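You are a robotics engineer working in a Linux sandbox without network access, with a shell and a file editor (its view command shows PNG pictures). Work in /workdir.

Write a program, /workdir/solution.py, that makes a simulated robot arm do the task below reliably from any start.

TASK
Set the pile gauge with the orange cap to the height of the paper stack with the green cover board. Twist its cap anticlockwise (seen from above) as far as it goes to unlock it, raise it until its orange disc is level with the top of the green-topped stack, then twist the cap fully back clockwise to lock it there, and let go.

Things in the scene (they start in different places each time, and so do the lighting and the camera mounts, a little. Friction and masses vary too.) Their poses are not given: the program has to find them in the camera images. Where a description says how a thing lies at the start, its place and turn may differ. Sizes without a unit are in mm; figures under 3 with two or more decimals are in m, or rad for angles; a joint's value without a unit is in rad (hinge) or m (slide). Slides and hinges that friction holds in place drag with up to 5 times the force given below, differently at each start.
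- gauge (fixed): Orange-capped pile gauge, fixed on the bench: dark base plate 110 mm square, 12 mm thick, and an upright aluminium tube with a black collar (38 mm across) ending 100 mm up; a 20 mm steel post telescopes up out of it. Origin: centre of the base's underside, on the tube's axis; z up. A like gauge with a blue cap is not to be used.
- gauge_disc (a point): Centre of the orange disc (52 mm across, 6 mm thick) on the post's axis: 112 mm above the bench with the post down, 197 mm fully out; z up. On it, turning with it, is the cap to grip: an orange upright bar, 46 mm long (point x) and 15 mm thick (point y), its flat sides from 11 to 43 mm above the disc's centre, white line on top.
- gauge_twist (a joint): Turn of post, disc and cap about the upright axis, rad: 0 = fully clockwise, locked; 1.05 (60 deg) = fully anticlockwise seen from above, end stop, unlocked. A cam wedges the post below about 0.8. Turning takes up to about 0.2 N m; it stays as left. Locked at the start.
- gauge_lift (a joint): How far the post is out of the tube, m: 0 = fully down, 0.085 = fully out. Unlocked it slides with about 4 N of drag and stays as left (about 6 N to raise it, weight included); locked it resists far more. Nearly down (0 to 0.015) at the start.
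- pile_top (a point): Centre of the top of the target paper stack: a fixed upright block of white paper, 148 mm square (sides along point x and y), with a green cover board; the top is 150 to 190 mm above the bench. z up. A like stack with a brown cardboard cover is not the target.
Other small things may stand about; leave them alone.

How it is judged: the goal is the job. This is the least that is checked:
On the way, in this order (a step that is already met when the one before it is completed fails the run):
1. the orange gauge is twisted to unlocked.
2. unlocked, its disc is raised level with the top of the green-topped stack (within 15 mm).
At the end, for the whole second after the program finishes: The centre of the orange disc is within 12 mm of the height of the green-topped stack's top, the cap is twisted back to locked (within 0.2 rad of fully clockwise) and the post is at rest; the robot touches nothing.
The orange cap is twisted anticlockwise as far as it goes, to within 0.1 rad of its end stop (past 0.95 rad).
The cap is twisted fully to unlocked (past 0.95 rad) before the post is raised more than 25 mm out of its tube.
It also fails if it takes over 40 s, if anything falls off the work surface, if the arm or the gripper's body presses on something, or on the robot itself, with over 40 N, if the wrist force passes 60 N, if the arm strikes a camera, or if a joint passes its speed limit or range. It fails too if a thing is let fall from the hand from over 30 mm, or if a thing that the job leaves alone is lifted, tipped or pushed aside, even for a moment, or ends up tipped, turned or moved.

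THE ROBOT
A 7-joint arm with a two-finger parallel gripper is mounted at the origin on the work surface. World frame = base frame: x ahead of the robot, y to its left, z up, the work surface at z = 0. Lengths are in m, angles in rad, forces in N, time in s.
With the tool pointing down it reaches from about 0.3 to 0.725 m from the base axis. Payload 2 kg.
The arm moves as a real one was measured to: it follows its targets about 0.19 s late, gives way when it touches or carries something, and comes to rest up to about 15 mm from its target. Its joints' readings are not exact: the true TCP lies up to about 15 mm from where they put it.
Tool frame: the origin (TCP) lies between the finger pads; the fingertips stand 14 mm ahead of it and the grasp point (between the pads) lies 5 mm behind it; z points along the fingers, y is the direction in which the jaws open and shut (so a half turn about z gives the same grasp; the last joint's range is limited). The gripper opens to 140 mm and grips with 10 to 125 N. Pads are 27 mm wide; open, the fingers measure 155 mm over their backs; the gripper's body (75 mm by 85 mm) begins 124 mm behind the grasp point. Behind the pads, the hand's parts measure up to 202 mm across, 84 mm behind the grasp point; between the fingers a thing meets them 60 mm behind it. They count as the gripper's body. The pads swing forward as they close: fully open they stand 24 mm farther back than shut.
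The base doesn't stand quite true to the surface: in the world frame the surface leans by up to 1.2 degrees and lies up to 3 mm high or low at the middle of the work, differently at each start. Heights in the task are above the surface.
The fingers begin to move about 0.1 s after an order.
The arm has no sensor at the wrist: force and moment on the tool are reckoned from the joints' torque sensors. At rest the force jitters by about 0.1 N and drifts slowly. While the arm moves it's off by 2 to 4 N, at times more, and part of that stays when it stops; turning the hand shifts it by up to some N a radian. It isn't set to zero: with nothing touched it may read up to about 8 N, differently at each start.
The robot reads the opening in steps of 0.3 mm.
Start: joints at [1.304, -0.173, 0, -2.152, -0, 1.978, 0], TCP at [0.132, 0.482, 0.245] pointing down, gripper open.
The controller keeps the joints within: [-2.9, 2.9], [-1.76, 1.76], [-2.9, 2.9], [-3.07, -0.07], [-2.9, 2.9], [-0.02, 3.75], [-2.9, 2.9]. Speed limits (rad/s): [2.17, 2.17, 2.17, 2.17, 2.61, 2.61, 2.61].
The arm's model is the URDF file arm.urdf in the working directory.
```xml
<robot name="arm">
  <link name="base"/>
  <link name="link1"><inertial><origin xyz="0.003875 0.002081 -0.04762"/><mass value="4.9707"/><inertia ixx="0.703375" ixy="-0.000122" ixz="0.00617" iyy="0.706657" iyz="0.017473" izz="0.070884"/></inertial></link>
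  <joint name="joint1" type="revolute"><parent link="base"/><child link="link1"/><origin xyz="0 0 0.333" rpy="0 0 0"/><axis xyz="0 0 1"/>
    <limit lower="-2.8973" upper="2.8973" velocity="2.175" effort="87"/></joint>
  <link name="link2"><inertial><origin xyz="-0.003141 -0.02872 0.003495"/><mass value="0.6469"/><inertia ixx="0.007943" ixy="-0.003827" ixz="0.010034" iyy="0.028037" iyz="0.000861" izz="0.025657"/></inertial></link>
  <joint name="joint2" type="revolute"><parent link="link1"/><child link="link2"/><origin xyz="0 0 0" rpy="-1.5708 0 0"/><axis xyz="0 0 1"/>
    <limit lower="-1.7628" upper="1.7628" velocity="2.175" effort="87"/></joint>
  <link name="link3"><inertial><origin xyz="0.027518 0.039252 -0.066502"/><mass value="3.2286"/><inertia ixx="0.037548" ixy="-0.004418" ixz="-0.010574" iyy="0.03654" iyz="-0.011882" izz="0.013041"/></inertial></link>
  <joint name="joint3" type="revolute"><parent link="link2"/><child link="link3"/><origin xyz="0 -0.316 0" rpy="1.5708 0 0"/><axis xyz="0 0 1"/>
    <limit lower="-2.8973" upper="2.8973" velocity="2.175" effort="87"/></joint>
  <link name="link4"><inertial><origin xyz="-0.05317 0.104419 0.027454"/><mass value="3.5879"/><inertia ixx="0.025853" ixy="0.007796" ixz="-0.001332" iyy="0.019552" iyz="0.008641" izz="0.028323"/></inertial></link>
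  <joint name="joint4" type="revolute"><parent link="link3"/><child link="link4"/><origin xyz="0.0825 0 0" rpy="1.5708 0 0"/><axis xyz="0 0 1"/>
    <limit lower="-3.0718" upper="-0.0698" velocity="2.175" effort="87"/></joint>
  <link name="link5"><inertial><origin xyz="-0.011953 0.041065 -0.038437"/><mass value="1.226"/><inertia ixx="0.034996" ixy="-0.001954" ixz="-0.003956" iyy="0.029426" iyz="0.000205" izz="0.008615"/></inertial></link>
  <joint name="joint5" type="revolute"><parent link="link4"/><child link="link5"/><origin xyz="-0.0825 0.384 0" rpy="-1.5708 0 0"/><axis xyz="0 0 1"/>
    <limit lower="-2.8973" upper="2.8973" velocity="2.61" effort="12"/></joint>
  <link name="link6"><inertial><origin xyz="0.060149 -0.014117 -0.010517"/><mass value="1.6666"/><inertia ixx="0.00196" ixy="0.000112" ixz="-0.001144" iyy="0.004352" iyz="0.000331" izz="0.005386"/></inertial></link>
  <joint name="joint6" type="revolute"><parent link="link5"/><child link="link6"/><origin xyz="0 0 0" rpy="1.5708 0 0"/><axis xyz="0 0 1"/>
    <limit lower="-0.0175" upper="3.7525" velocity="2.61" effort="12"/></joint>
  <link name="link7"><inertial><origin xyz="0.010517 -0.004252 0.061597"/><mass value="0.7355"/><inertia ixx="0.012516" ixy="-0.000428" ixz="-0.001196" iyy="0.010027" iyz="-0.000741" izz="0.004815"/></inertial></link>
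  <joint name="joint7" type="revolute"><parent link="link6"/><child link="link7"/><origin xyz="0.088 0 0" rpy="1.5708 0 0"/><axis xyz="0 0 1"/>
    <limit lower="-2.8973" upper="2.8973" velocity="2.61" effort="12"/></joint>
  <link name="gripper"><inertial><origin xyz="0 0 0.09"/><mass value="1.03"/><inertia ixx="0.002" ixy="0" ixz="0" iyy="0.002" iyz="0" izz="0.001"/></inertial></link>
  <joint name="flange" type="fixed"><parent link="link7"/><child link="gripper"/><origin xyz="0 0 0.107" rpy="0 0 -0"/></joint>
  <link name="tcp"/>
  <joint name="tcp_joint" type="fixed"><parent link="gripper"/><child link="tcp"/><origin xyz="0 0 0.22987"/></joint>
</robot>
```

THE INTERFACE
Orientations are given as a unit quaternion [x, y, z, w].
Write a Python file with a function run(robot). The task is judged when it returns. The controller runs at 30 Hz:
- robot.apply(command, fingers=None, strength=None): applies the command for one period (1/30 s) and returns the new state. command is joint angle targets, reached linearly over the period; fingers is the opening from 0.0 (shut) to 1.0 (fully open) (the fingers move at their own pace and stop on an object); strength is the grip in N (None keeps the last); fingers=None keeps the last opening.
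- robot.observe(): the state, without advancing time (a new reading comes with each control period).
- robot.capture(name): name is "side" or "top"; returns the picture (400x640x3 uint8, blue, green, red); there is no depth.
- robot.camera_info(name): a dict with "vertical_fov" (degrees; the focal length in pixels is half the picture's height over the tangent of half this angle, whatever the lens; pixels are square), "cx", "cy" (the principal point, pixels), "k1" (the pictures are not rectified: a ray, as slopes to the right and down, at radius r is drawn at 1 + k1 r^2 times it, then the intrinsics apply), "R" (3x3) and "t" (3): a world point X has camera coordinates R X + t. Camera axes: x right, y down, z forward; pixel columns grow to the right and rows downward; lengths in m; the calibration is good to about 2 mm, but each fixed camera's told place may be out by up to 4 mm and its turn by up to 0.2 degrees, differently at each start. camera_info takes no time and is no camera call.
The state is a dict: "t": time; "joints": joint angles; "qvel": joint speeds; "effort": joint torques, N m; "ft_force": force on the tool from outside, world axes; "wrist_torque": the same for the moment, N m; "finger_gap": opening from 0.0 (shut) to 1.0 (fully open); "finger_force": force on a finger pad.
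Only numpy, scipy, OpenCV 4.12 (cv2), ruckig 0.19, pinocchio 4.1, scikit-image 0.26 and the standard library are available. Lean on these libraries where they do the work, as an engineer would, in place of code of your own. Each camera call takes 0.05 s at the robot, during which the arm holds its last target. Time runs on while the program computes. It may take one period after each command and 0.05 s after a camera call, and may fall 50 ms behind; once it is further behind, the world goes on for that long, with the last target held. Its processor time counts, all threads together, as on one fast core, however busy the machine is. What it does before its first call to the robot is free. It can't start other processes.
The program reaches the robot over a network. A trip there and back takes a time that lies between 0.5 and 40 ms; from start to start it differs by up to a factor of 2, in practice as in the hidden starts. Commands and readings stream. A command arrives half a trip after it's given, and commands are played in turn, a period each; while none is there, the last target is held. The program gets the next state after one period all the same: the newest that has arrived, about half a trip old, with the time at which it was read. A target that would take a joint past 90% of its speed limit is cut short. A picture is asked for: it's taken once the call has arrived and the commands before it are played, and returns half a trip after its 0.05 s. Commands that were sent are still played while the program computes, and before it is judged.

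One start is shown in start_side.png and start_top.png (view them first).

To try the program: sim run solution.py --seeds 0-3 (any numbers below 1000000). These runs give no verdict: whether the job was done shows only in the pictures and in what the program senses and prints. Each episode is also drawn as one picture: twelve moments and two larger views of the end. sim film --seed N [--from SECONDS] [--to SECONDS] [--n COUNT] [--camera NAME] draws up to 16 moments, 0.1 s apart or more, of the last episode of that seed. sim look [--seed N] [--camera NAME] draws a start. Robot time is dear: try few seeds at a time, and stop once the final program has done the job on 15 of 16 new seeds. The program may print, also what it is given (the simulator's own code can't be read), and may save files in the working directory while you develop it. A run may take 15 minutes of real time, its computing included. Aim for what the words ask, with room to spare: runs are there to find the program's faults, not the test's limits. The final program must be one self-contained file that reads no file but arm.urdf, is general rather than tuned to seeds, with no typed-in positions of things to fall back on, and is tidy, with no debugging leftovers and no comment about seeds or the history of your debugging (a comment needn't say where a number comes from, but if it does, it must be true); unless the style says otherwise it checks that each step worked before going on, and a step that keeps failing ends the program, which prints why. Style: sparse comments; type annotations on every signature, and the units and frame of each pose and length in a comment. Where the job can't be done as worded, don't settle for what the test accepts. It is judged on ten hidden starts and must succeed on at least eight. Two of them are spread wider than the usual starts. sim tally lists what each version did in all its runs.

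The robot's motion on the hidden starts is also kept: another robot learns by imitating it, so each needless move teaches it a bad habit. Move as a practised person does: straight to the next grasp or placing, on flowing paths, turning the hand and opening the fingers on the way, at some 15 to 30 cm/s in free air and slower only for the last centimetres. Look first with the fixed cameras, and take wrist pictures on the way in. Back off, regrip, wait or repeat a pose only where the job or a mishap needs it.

```bash
cd /workdir; ls -la; sim --help; nproc
```

View /workdir/start_side.png

View /workdir/start_top.png

```text
total 724
drwxr-xr-x  3 agent agent   4096 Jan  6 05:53 .
drwxr-xr-x 23 root  root    4096 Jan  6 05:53 ..
-rw-r--r--  1 agent agent   3564 Jan  1  1970 arm.urdf
drwxr-xr-x  2 agent agent   4096 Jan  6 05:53 pics
-rw-r--r--  1 agent agent 351543 Jan  1  1970 start_side.png
-rw-r--r--  1 agent agent 369437 Jan  1  1970 start_top.png
usage: sim [-h] {run,look,film,tally} ...

positional arguments:
  {run,look,film,tally}

options:
  -h, --help            show this help message and exit
4
```

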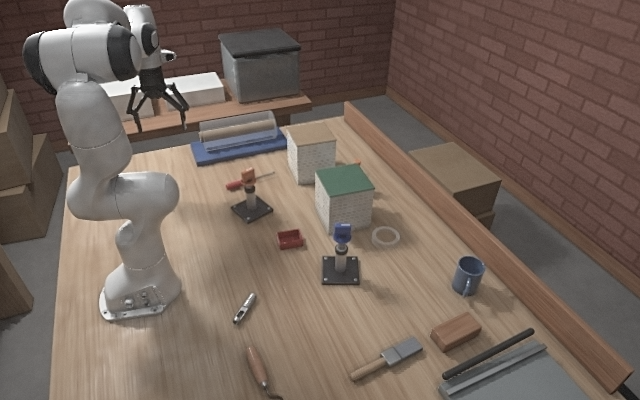

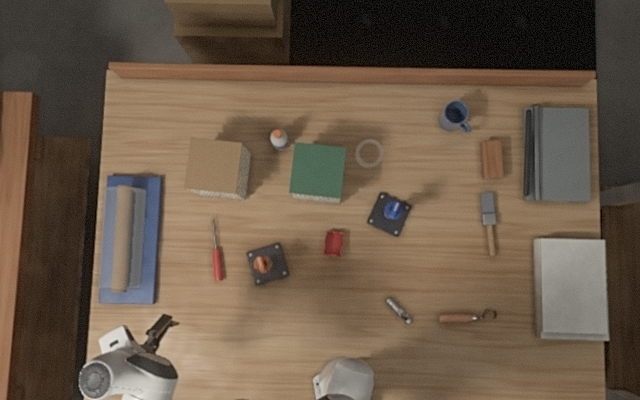

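```bash
cd /workdir; ls pics; for c in run look film tally; do sim $c --help; done; cat arm.urdf | head -5; python -V; python -c "import matplotlib; print(matplotlib.__version__)"
```

```text
usage: sim run [-h] [--seeds SEEDS] [--film] program

positional arguments:
  program

options:
  -h, --help     show this help message and exit
  --seeds SEEDS
  --film
usage: sim look [-h] [--seed SEED] [--camera CAMERA]

options:
  -h, --help       show this help message and exit
  --seed SEED
  --camera CAMERA
usage: sim film [-h] [--seed SEED] [--from START] [--to STOP] [--n N]
                [--camera CAMERA]

options:
  -h, --help       show this help message and exit
  --seed SEED
  --from START
  --to STOP
  --n N
  --camera CAMERA
usage: sim tally [-h] [program]

positional arguments:
  program

options:
  -h, --help  show this help message and exit
<robot name="arm">
  <link name="base"/>
  <link name="link1"><inertial><origin xyz="0.003875 0.002081 -0.04762"/><mass value="4.9707"/><inertia ixx="0.703375" ixy="-0.000122" ixz="0.00617" iyy="0.706657" iyz="0.017473" izz="0.070884"/></inertial></link>
  <joint name="joint1" type="revolute"><parent link="base"/><child link="link1"/><origin xyz="0 0 0.333" rpy="0 0 0"/><axis xyz="0 0 1"/>
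    <limit lower="-2.8973" upper="2.8973" velocity="2.175" effort="87"/></joint>
Python 3.13.15
Traceback (most recent call last):
  File "<string>", line 1, in <module>
    import matplotlib; print(matplotlib.__version__)
    ^^^^^^^^^^^^^^^^^
ModuleNotFoundError: No module named 'matplotlib'
```

```bash
cd /workdir; mkdir -p data; cat > grab.py <<'E'
import numpy as np, pickle, os, time
def run(robot):
    d={'state':robot.observe()}
    for c in ('side','top'):
        d[c]=[robot.capture(c) for _ in range(3)]
        d[c+'_info']=robot.camera_info(c)
    n=len([f for f in os.listdir('data') if f.endswith('.pkl')])
    pickle.dump(d,open(f'data/g{time.time_ns()}.pkl','wb'))
    print(d['state'],d['side_info'],d['top_info'])
E
time sim run grab.py --seeds 0-1; ls data pics
```

```text
seed 0: ran (1.66 s)
  peaks (forces smoothed over 0.04 s; joint_speed as a share of its limit): {'wrist_N': 0.04, 'joint_speed': 0.0}
  printed:
    {'t': 0.0, 'joints': array([ 1.30399810e+00, -1.73965558e-01, -1.97892859e-04, -2.15132059e+00,
            3.47199437e-08,  1.97846824e+00,  4.09350273e-06]), 'qvel': array([-1.59917865e-03, -3.16261667e-04, -1.46766279e-03, -8.15914123e-05,
            5.02574932e-04,  2.72451581e-03,  3.68961349e-04]), 'effort': array([  0.86417544, -27.00989504,   0.63585998,  24.28666999,
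             1.08639112,   2.08362821,  -0.10887136]), 'ft_force': array([ 2.23996448,  1.93447352, -3.08901181]), 'wrist_torque': array([ 0.26211244, -0.51948104, -0.13592736]), 'finger_force': 0.0, 'finger_gap': 0.9994285714285712} {'vertical_fov': 50.9600427816935, 'cx': 325.730409870363, 'cy': 200.95206616024507, 'k1': -0.0697253648854763, 'R': array([[ 0.89941214, -0.43681196, -0.01590946],
           [-0.27818681, -0.54396361, -0.79165377],
           [ 0.33714966,  0.71644881, -0.6107628 ]]), 't': array([-0.47402454,  0.27164995,  1.17811818])} {'vertical_fov': 40.37464721685539, 'cx': 331.67363331434495, 'cy': 202.02326898645978, 'k1': 0.025316046927524805, 'R': array([[ 0.01247477, -0.99986662, -0.01054139],
           [-0.99369802, -0.011222  , -0.11152719],
           [ 0.11139402,  0.01186623, -0.99370547]]), 't': array([0.02812794, 0.5526071 , 1.68044058])}
seed 1: ran (1.65 s)
  peaks (forces smoothed over 0.04 s; joint_speed as a share of its limit): {'wrist_N': 0.04, 'joint_speed': 0.0}
  printed:
    {'t': 0.0, 'joints': array([ 1.30400066e+00, -1.73946895e-01, -1.28881399e-04, -2.15131606e+00,
            5.93635717e-07,  1.97847998e+00, -1.04400007e-06]), 'qvel': array([-1.35419254e-03,  2.17775170e-05,  1.78854966e-03,  1.18902228e-03,
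            7.49413273e-04,  1.59236441e-03,  7.84858918e-04]), 'effort': array([-2.31855051e-02, -2.50842586e+01, -2.38975496e-01,  2.50025942e+01,
            6.51356634e-01,  3.13278274e+00, -9.83928670e-02]), 'ft_force': array([-0.3669005 , -3.53449397, -0.84214956]), 'wrist_torque': array([-0.15442129,  0.03976025, -0.12230425]), 'finger_force': 0.0, 'finger_gap': 0.9994285714285712} {'vertical_fov': 50.9600427816935, 'cx': 325.730409870363, 'cy': 200.95206616024507, 'k1': -0.0697253648854763, 'R': array([[ 0.91439159, -0.40431182, -0.02049327],
           [-0.26499837, -0.55951523, -0.78531432],
           [ 0.30604557,  0.72351549, -0.61875799]]), 't': array([-0.46697131,  0.27237037,  1.18574417])} {'vertical_fov': 40.37464721685539, 'cx': 331.67363331434495, 'cy': 202.02326898645978, 'k1': 0.025316046927524805, 'R': array([[ 0.01450695, -0.99969966,  0.01975201],
           [-0.99503578, -0.01637873, -0.09816075],
           [ 0.09845478, -0.01822994, -0.99497454]]), 't': array([0.01588914, 0.55853926, 1.66918476])}
2 run
data:
g1799214835245664721.pkl
g1799214836174504030.pkl

pics:

real	0m9.406s
user	0m0.041s
sys	0m0.019s
```

```bash
cd /workdir; sed -i '/print(d/d' grab.py; sim run grab.py --seeds 2-15 | tail -3; ls; ls data pics; cat > mont.py <<'E'
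import pickle,glob,cv2,numpy as np
F=sorted(glob.glob('data/g*.pkl'))
for c in ('side','top'):
    ims=[pickle.load(open(f,'rb'))[c][0] for f in F]
    ims=[i[60:340,120:520] for i in ims]
    cv2.imwrite(f'm_{c}.png',np.vstack([np.hstack(ims[i*4:i*4+4]) for i in range(4)]))
E
python mont.py
```

View /workdir/m_side.png

View /workdir/m_top.png

```text
seed 15: ran (1.66 s)
  peaks (forces smoothed over 0.04 s; joint_speed as a share of its limit): {'wrist_N': 0.05, 'joint_speed': 0.0}
14 run
arm.urdf
data
grab.py
pics
start_side.png
start_top.png
data:
g1799214835245664721.pkl
g1799214836174504030.pkl
g1799214854357781539.pkl
g1799214854363342418.pkl
g1799214854747141429.pkl
g1799214854776639603.pkl
g1799214861947583295.pkl
g1799214861982132385.pkl
g1799214863201020324.pkl
g1799214863639698781.pkl
g1799214871086879914.pkl
g1799214871973640436.pkl
g1799214873358856366.pkl
g1799214873672375694.pkl
g1799214881355139999.pkl
g1799214882464364506.pkl

pics:
```

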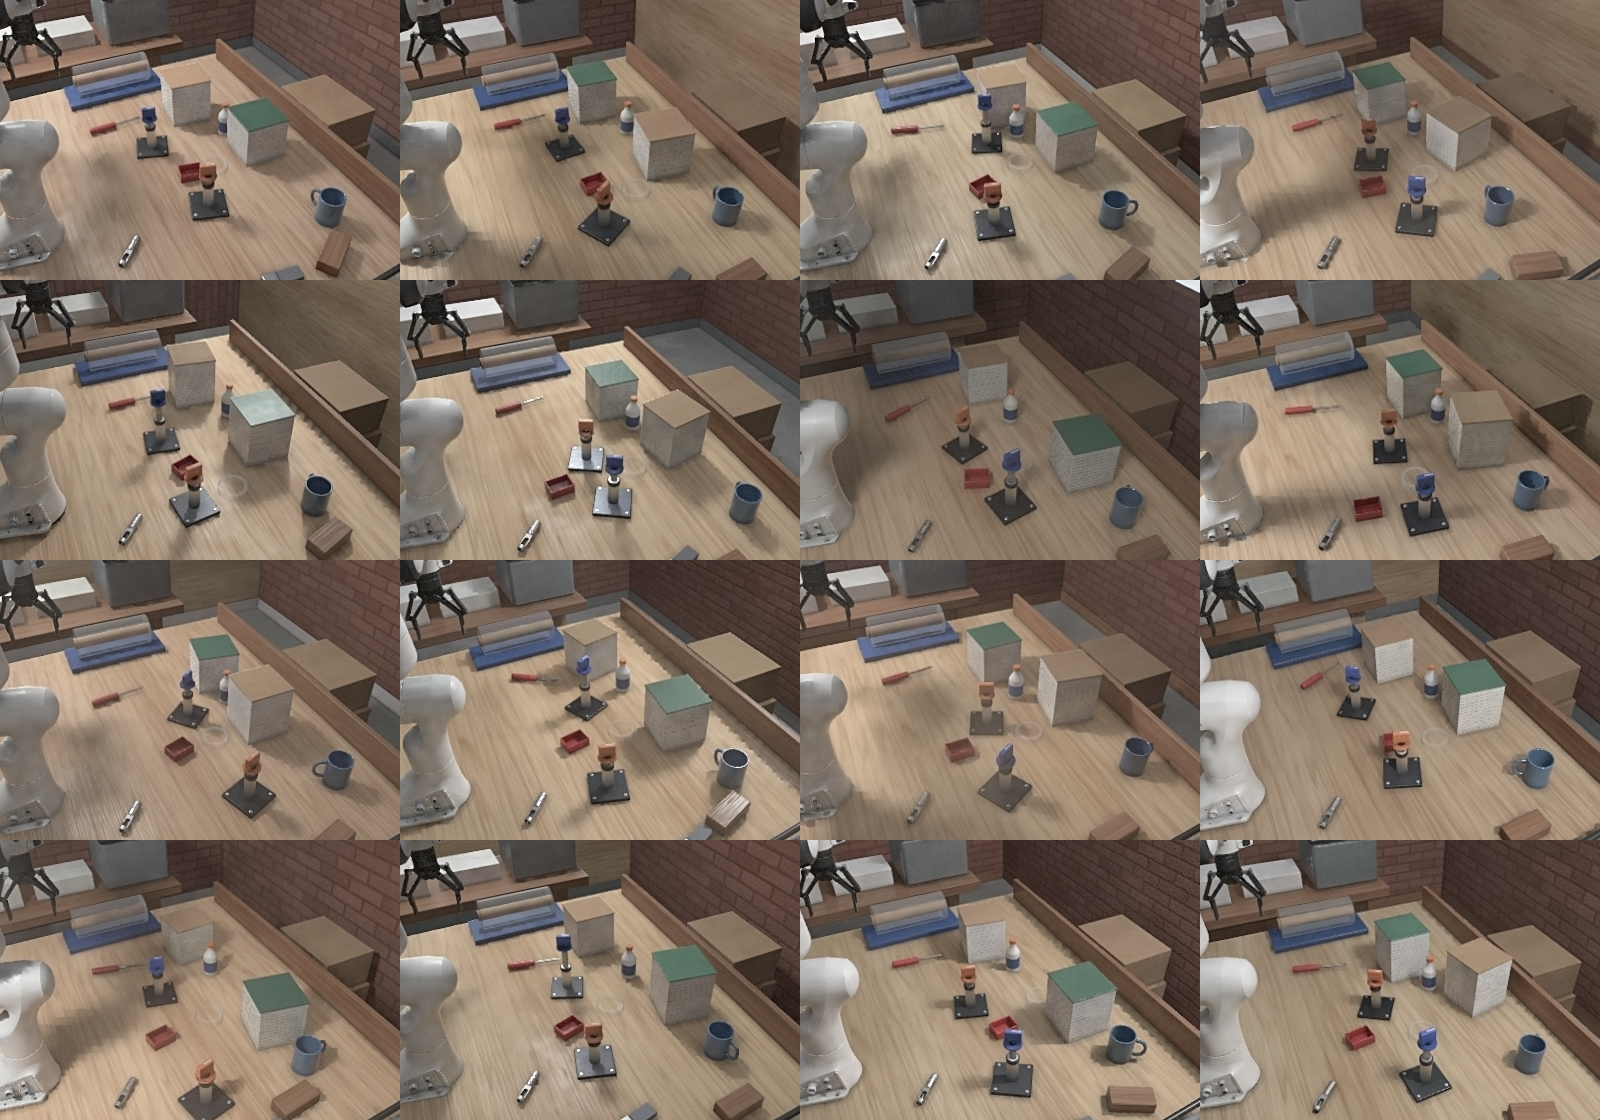

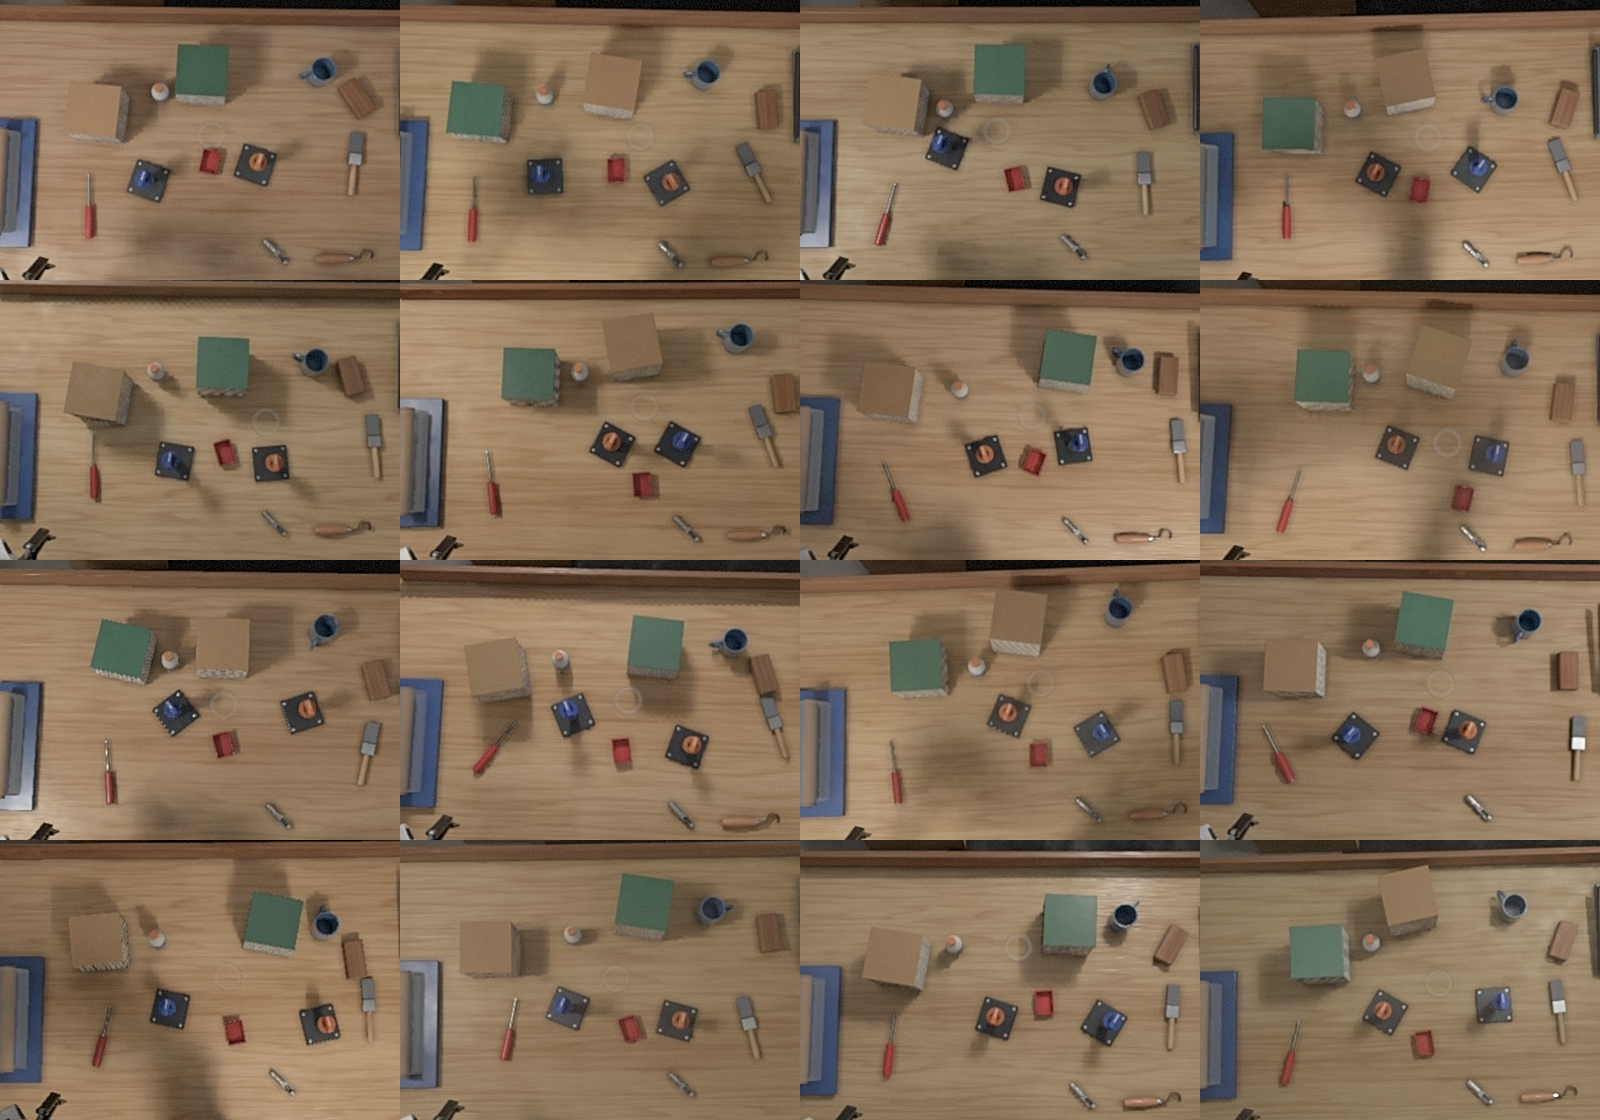

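```bash
cd /workdir; cat > common.py <<'E'
import pickle,glob,cv2,numpy as np
F=sorted(glob.glob('data/g*.pkl'))
D=[pickle.load(open(f,'rb')) for f in F]
def proj(i,X):
    X=np.asarray(X,float);c=X@i['R'].T+i['t'];u=c[...,:2]/c[...,2:];f=200/np.tan(np.radians(i['vertical_fov'])/2)
    return u*(1+i['k1']*(u*u).sum(-1,keepdims=True))*f+[i['cx'],i['cy']]
E
cat > z.py <<'E'
from common import *
S=[(208,178),(203,193),(192,193),(168,130),(193,193),(186,148),(163,137),(188,137),(252,205),(207,194),(187,131),(202,180),(206,232),(194,193),(168,135),(175,139)]
T=[(258,161),(270,182),(263,186),(176,173),(274,182),(211,161),(183,174),(196,164),(306,148),(291,185),(208,151),(267,171),(326,184),(280,180),(195,177),(183,171)]
for c,P,(a,b) in (('side',S,(20,45)),('top',T,(28,28))):
    o=[]
    for d,(x,y) in zip(D,P):
        im=np.mean(d[c],0).astype(np.uint8);x+=120;y+=60
        o.append(cv2.resize(im[y-a:y+b,x-28:x+28],None,fx=7,fy=7 if c=='top' else 6,interpolation=cv2.INTER_NEAREST))
    cv2.imwrite(f'z_{c}.png',np.vstack([np.hstack(o[i*4:i*4+4]) for i in range(4)]))
for d in D[:3]: print([np.std(d[c][0].astype(float)-d[c][1]) for c in ('side','top')],[-d[c+'_info']['R'].T@d[c+'_info']['t'] for c in ('side','top')])
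E
python z.py
```

View /workdir/z_side.png

View /workdir/z_top.png

```text
[np.float64(2.264745127098384), np.float64(4.788410366028512)] [array([ 0.10471071, -0.90335327,  0.92706199]), array([0.36158266, 0.01438504, 1.73179022])]
[np.float64(2.281272361120058), np.float64(4.804759723874934)] [array([ 0.13628059, -0.89431093,  0.93801527]), array([0.39119683, 0.05546167, 1.71530912])]
[np.float64(2.324727522421884), np.float64(4.874869056100471)] [array([ 0.11220463, -0.91171661,  0.93049694]), array([0.36626321, 0.00331785, 1.74327877])]
```

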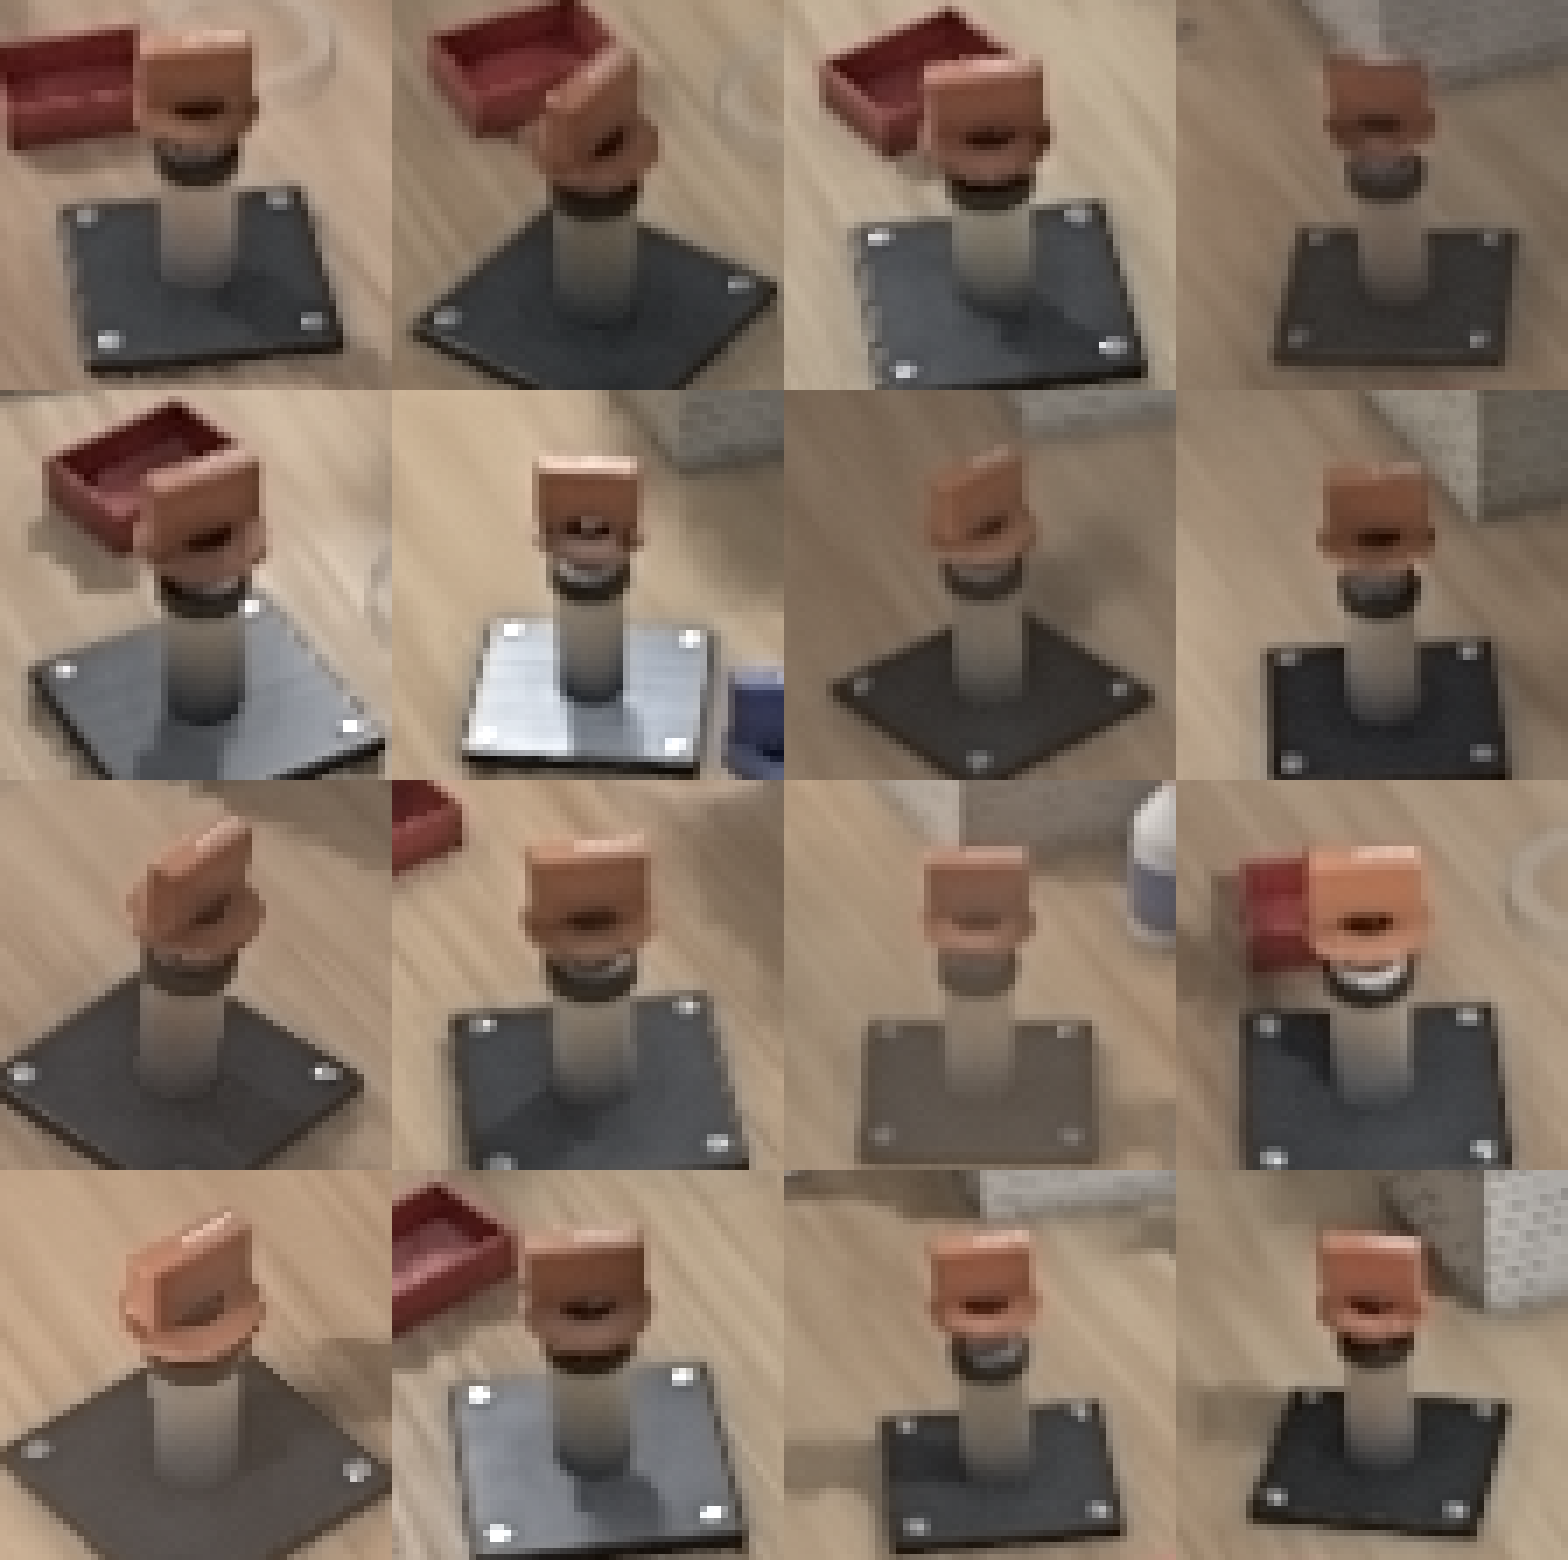

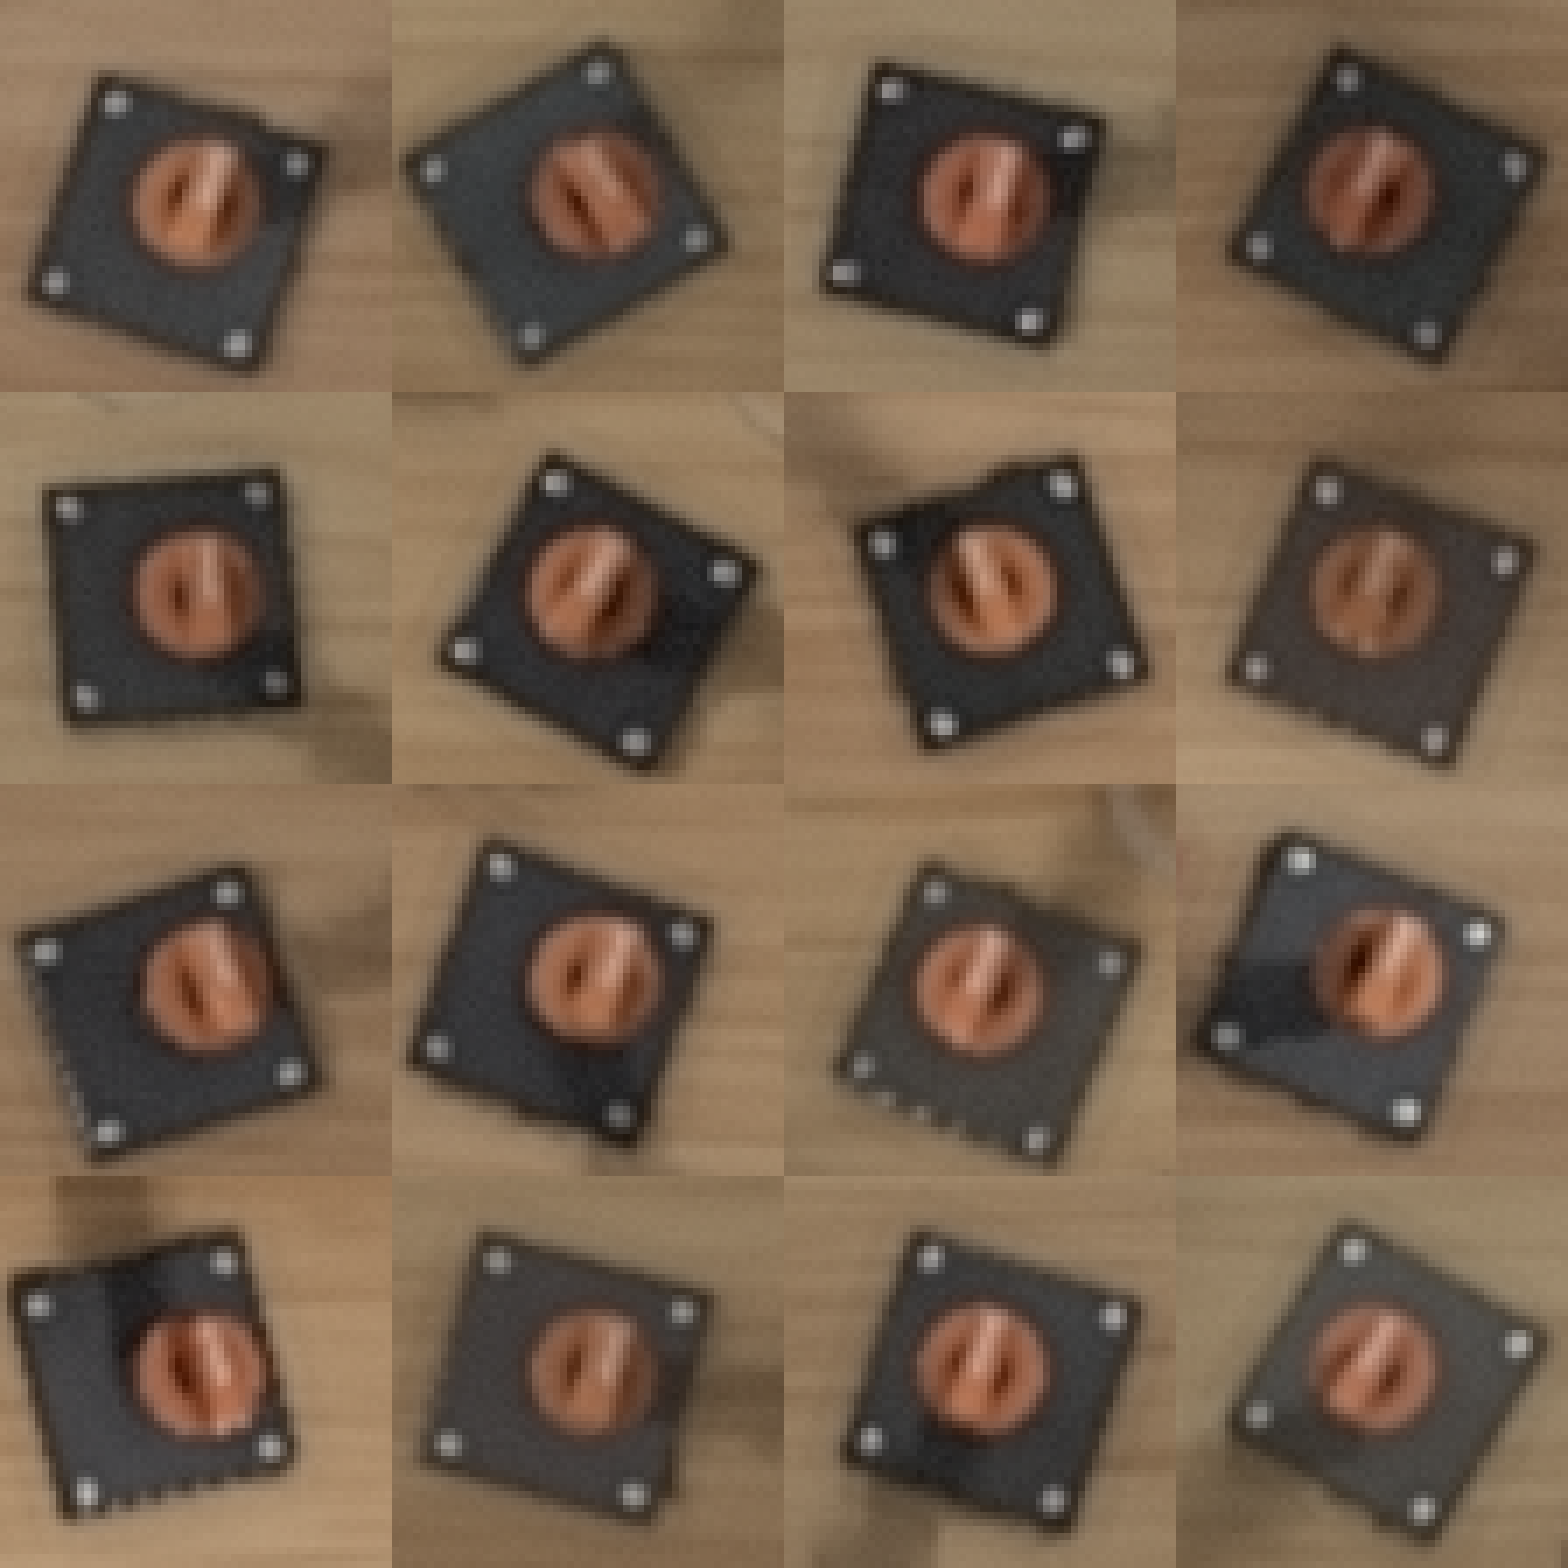

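```bash
cd /workdir; cat > z2.py <<'E'
from common import *
S=[(258,130),(192,90),(266,135),(180,90),(262,145),(212,110),(284,170),(214,102)]
o=[];o2=[]
for d,(x,y) in zip(D,S):
    im=np.mean(d['side'],0).astype(np.uint8);x+=120;y+=60
    c=im[y-48:y+48,x-48:x+48];lab=cv2.cvtColor(c.astype(np.float32)/255,cv2.COLOR_BGR2Lab)
    o.append(np.vstack([cv2.resize(k,None,fx=4,fy=4,interpolation=cv2.INTER_NEAREST) for k in (c,cv2.cvtColor(np.clip(128+lab[...,1]*6,0,255).astype(np.uint8),8),cv2.cvtColor(np.clip(lab[...,2]/(lab[...,0]+16)*600,0,255).astype(np.uint8),8))]))
cv2.imwrite('z.png',np.hstack([o[i] for i in (0,1,4,5,6)]))
E
python z2.py
```

View /workdir/z.png

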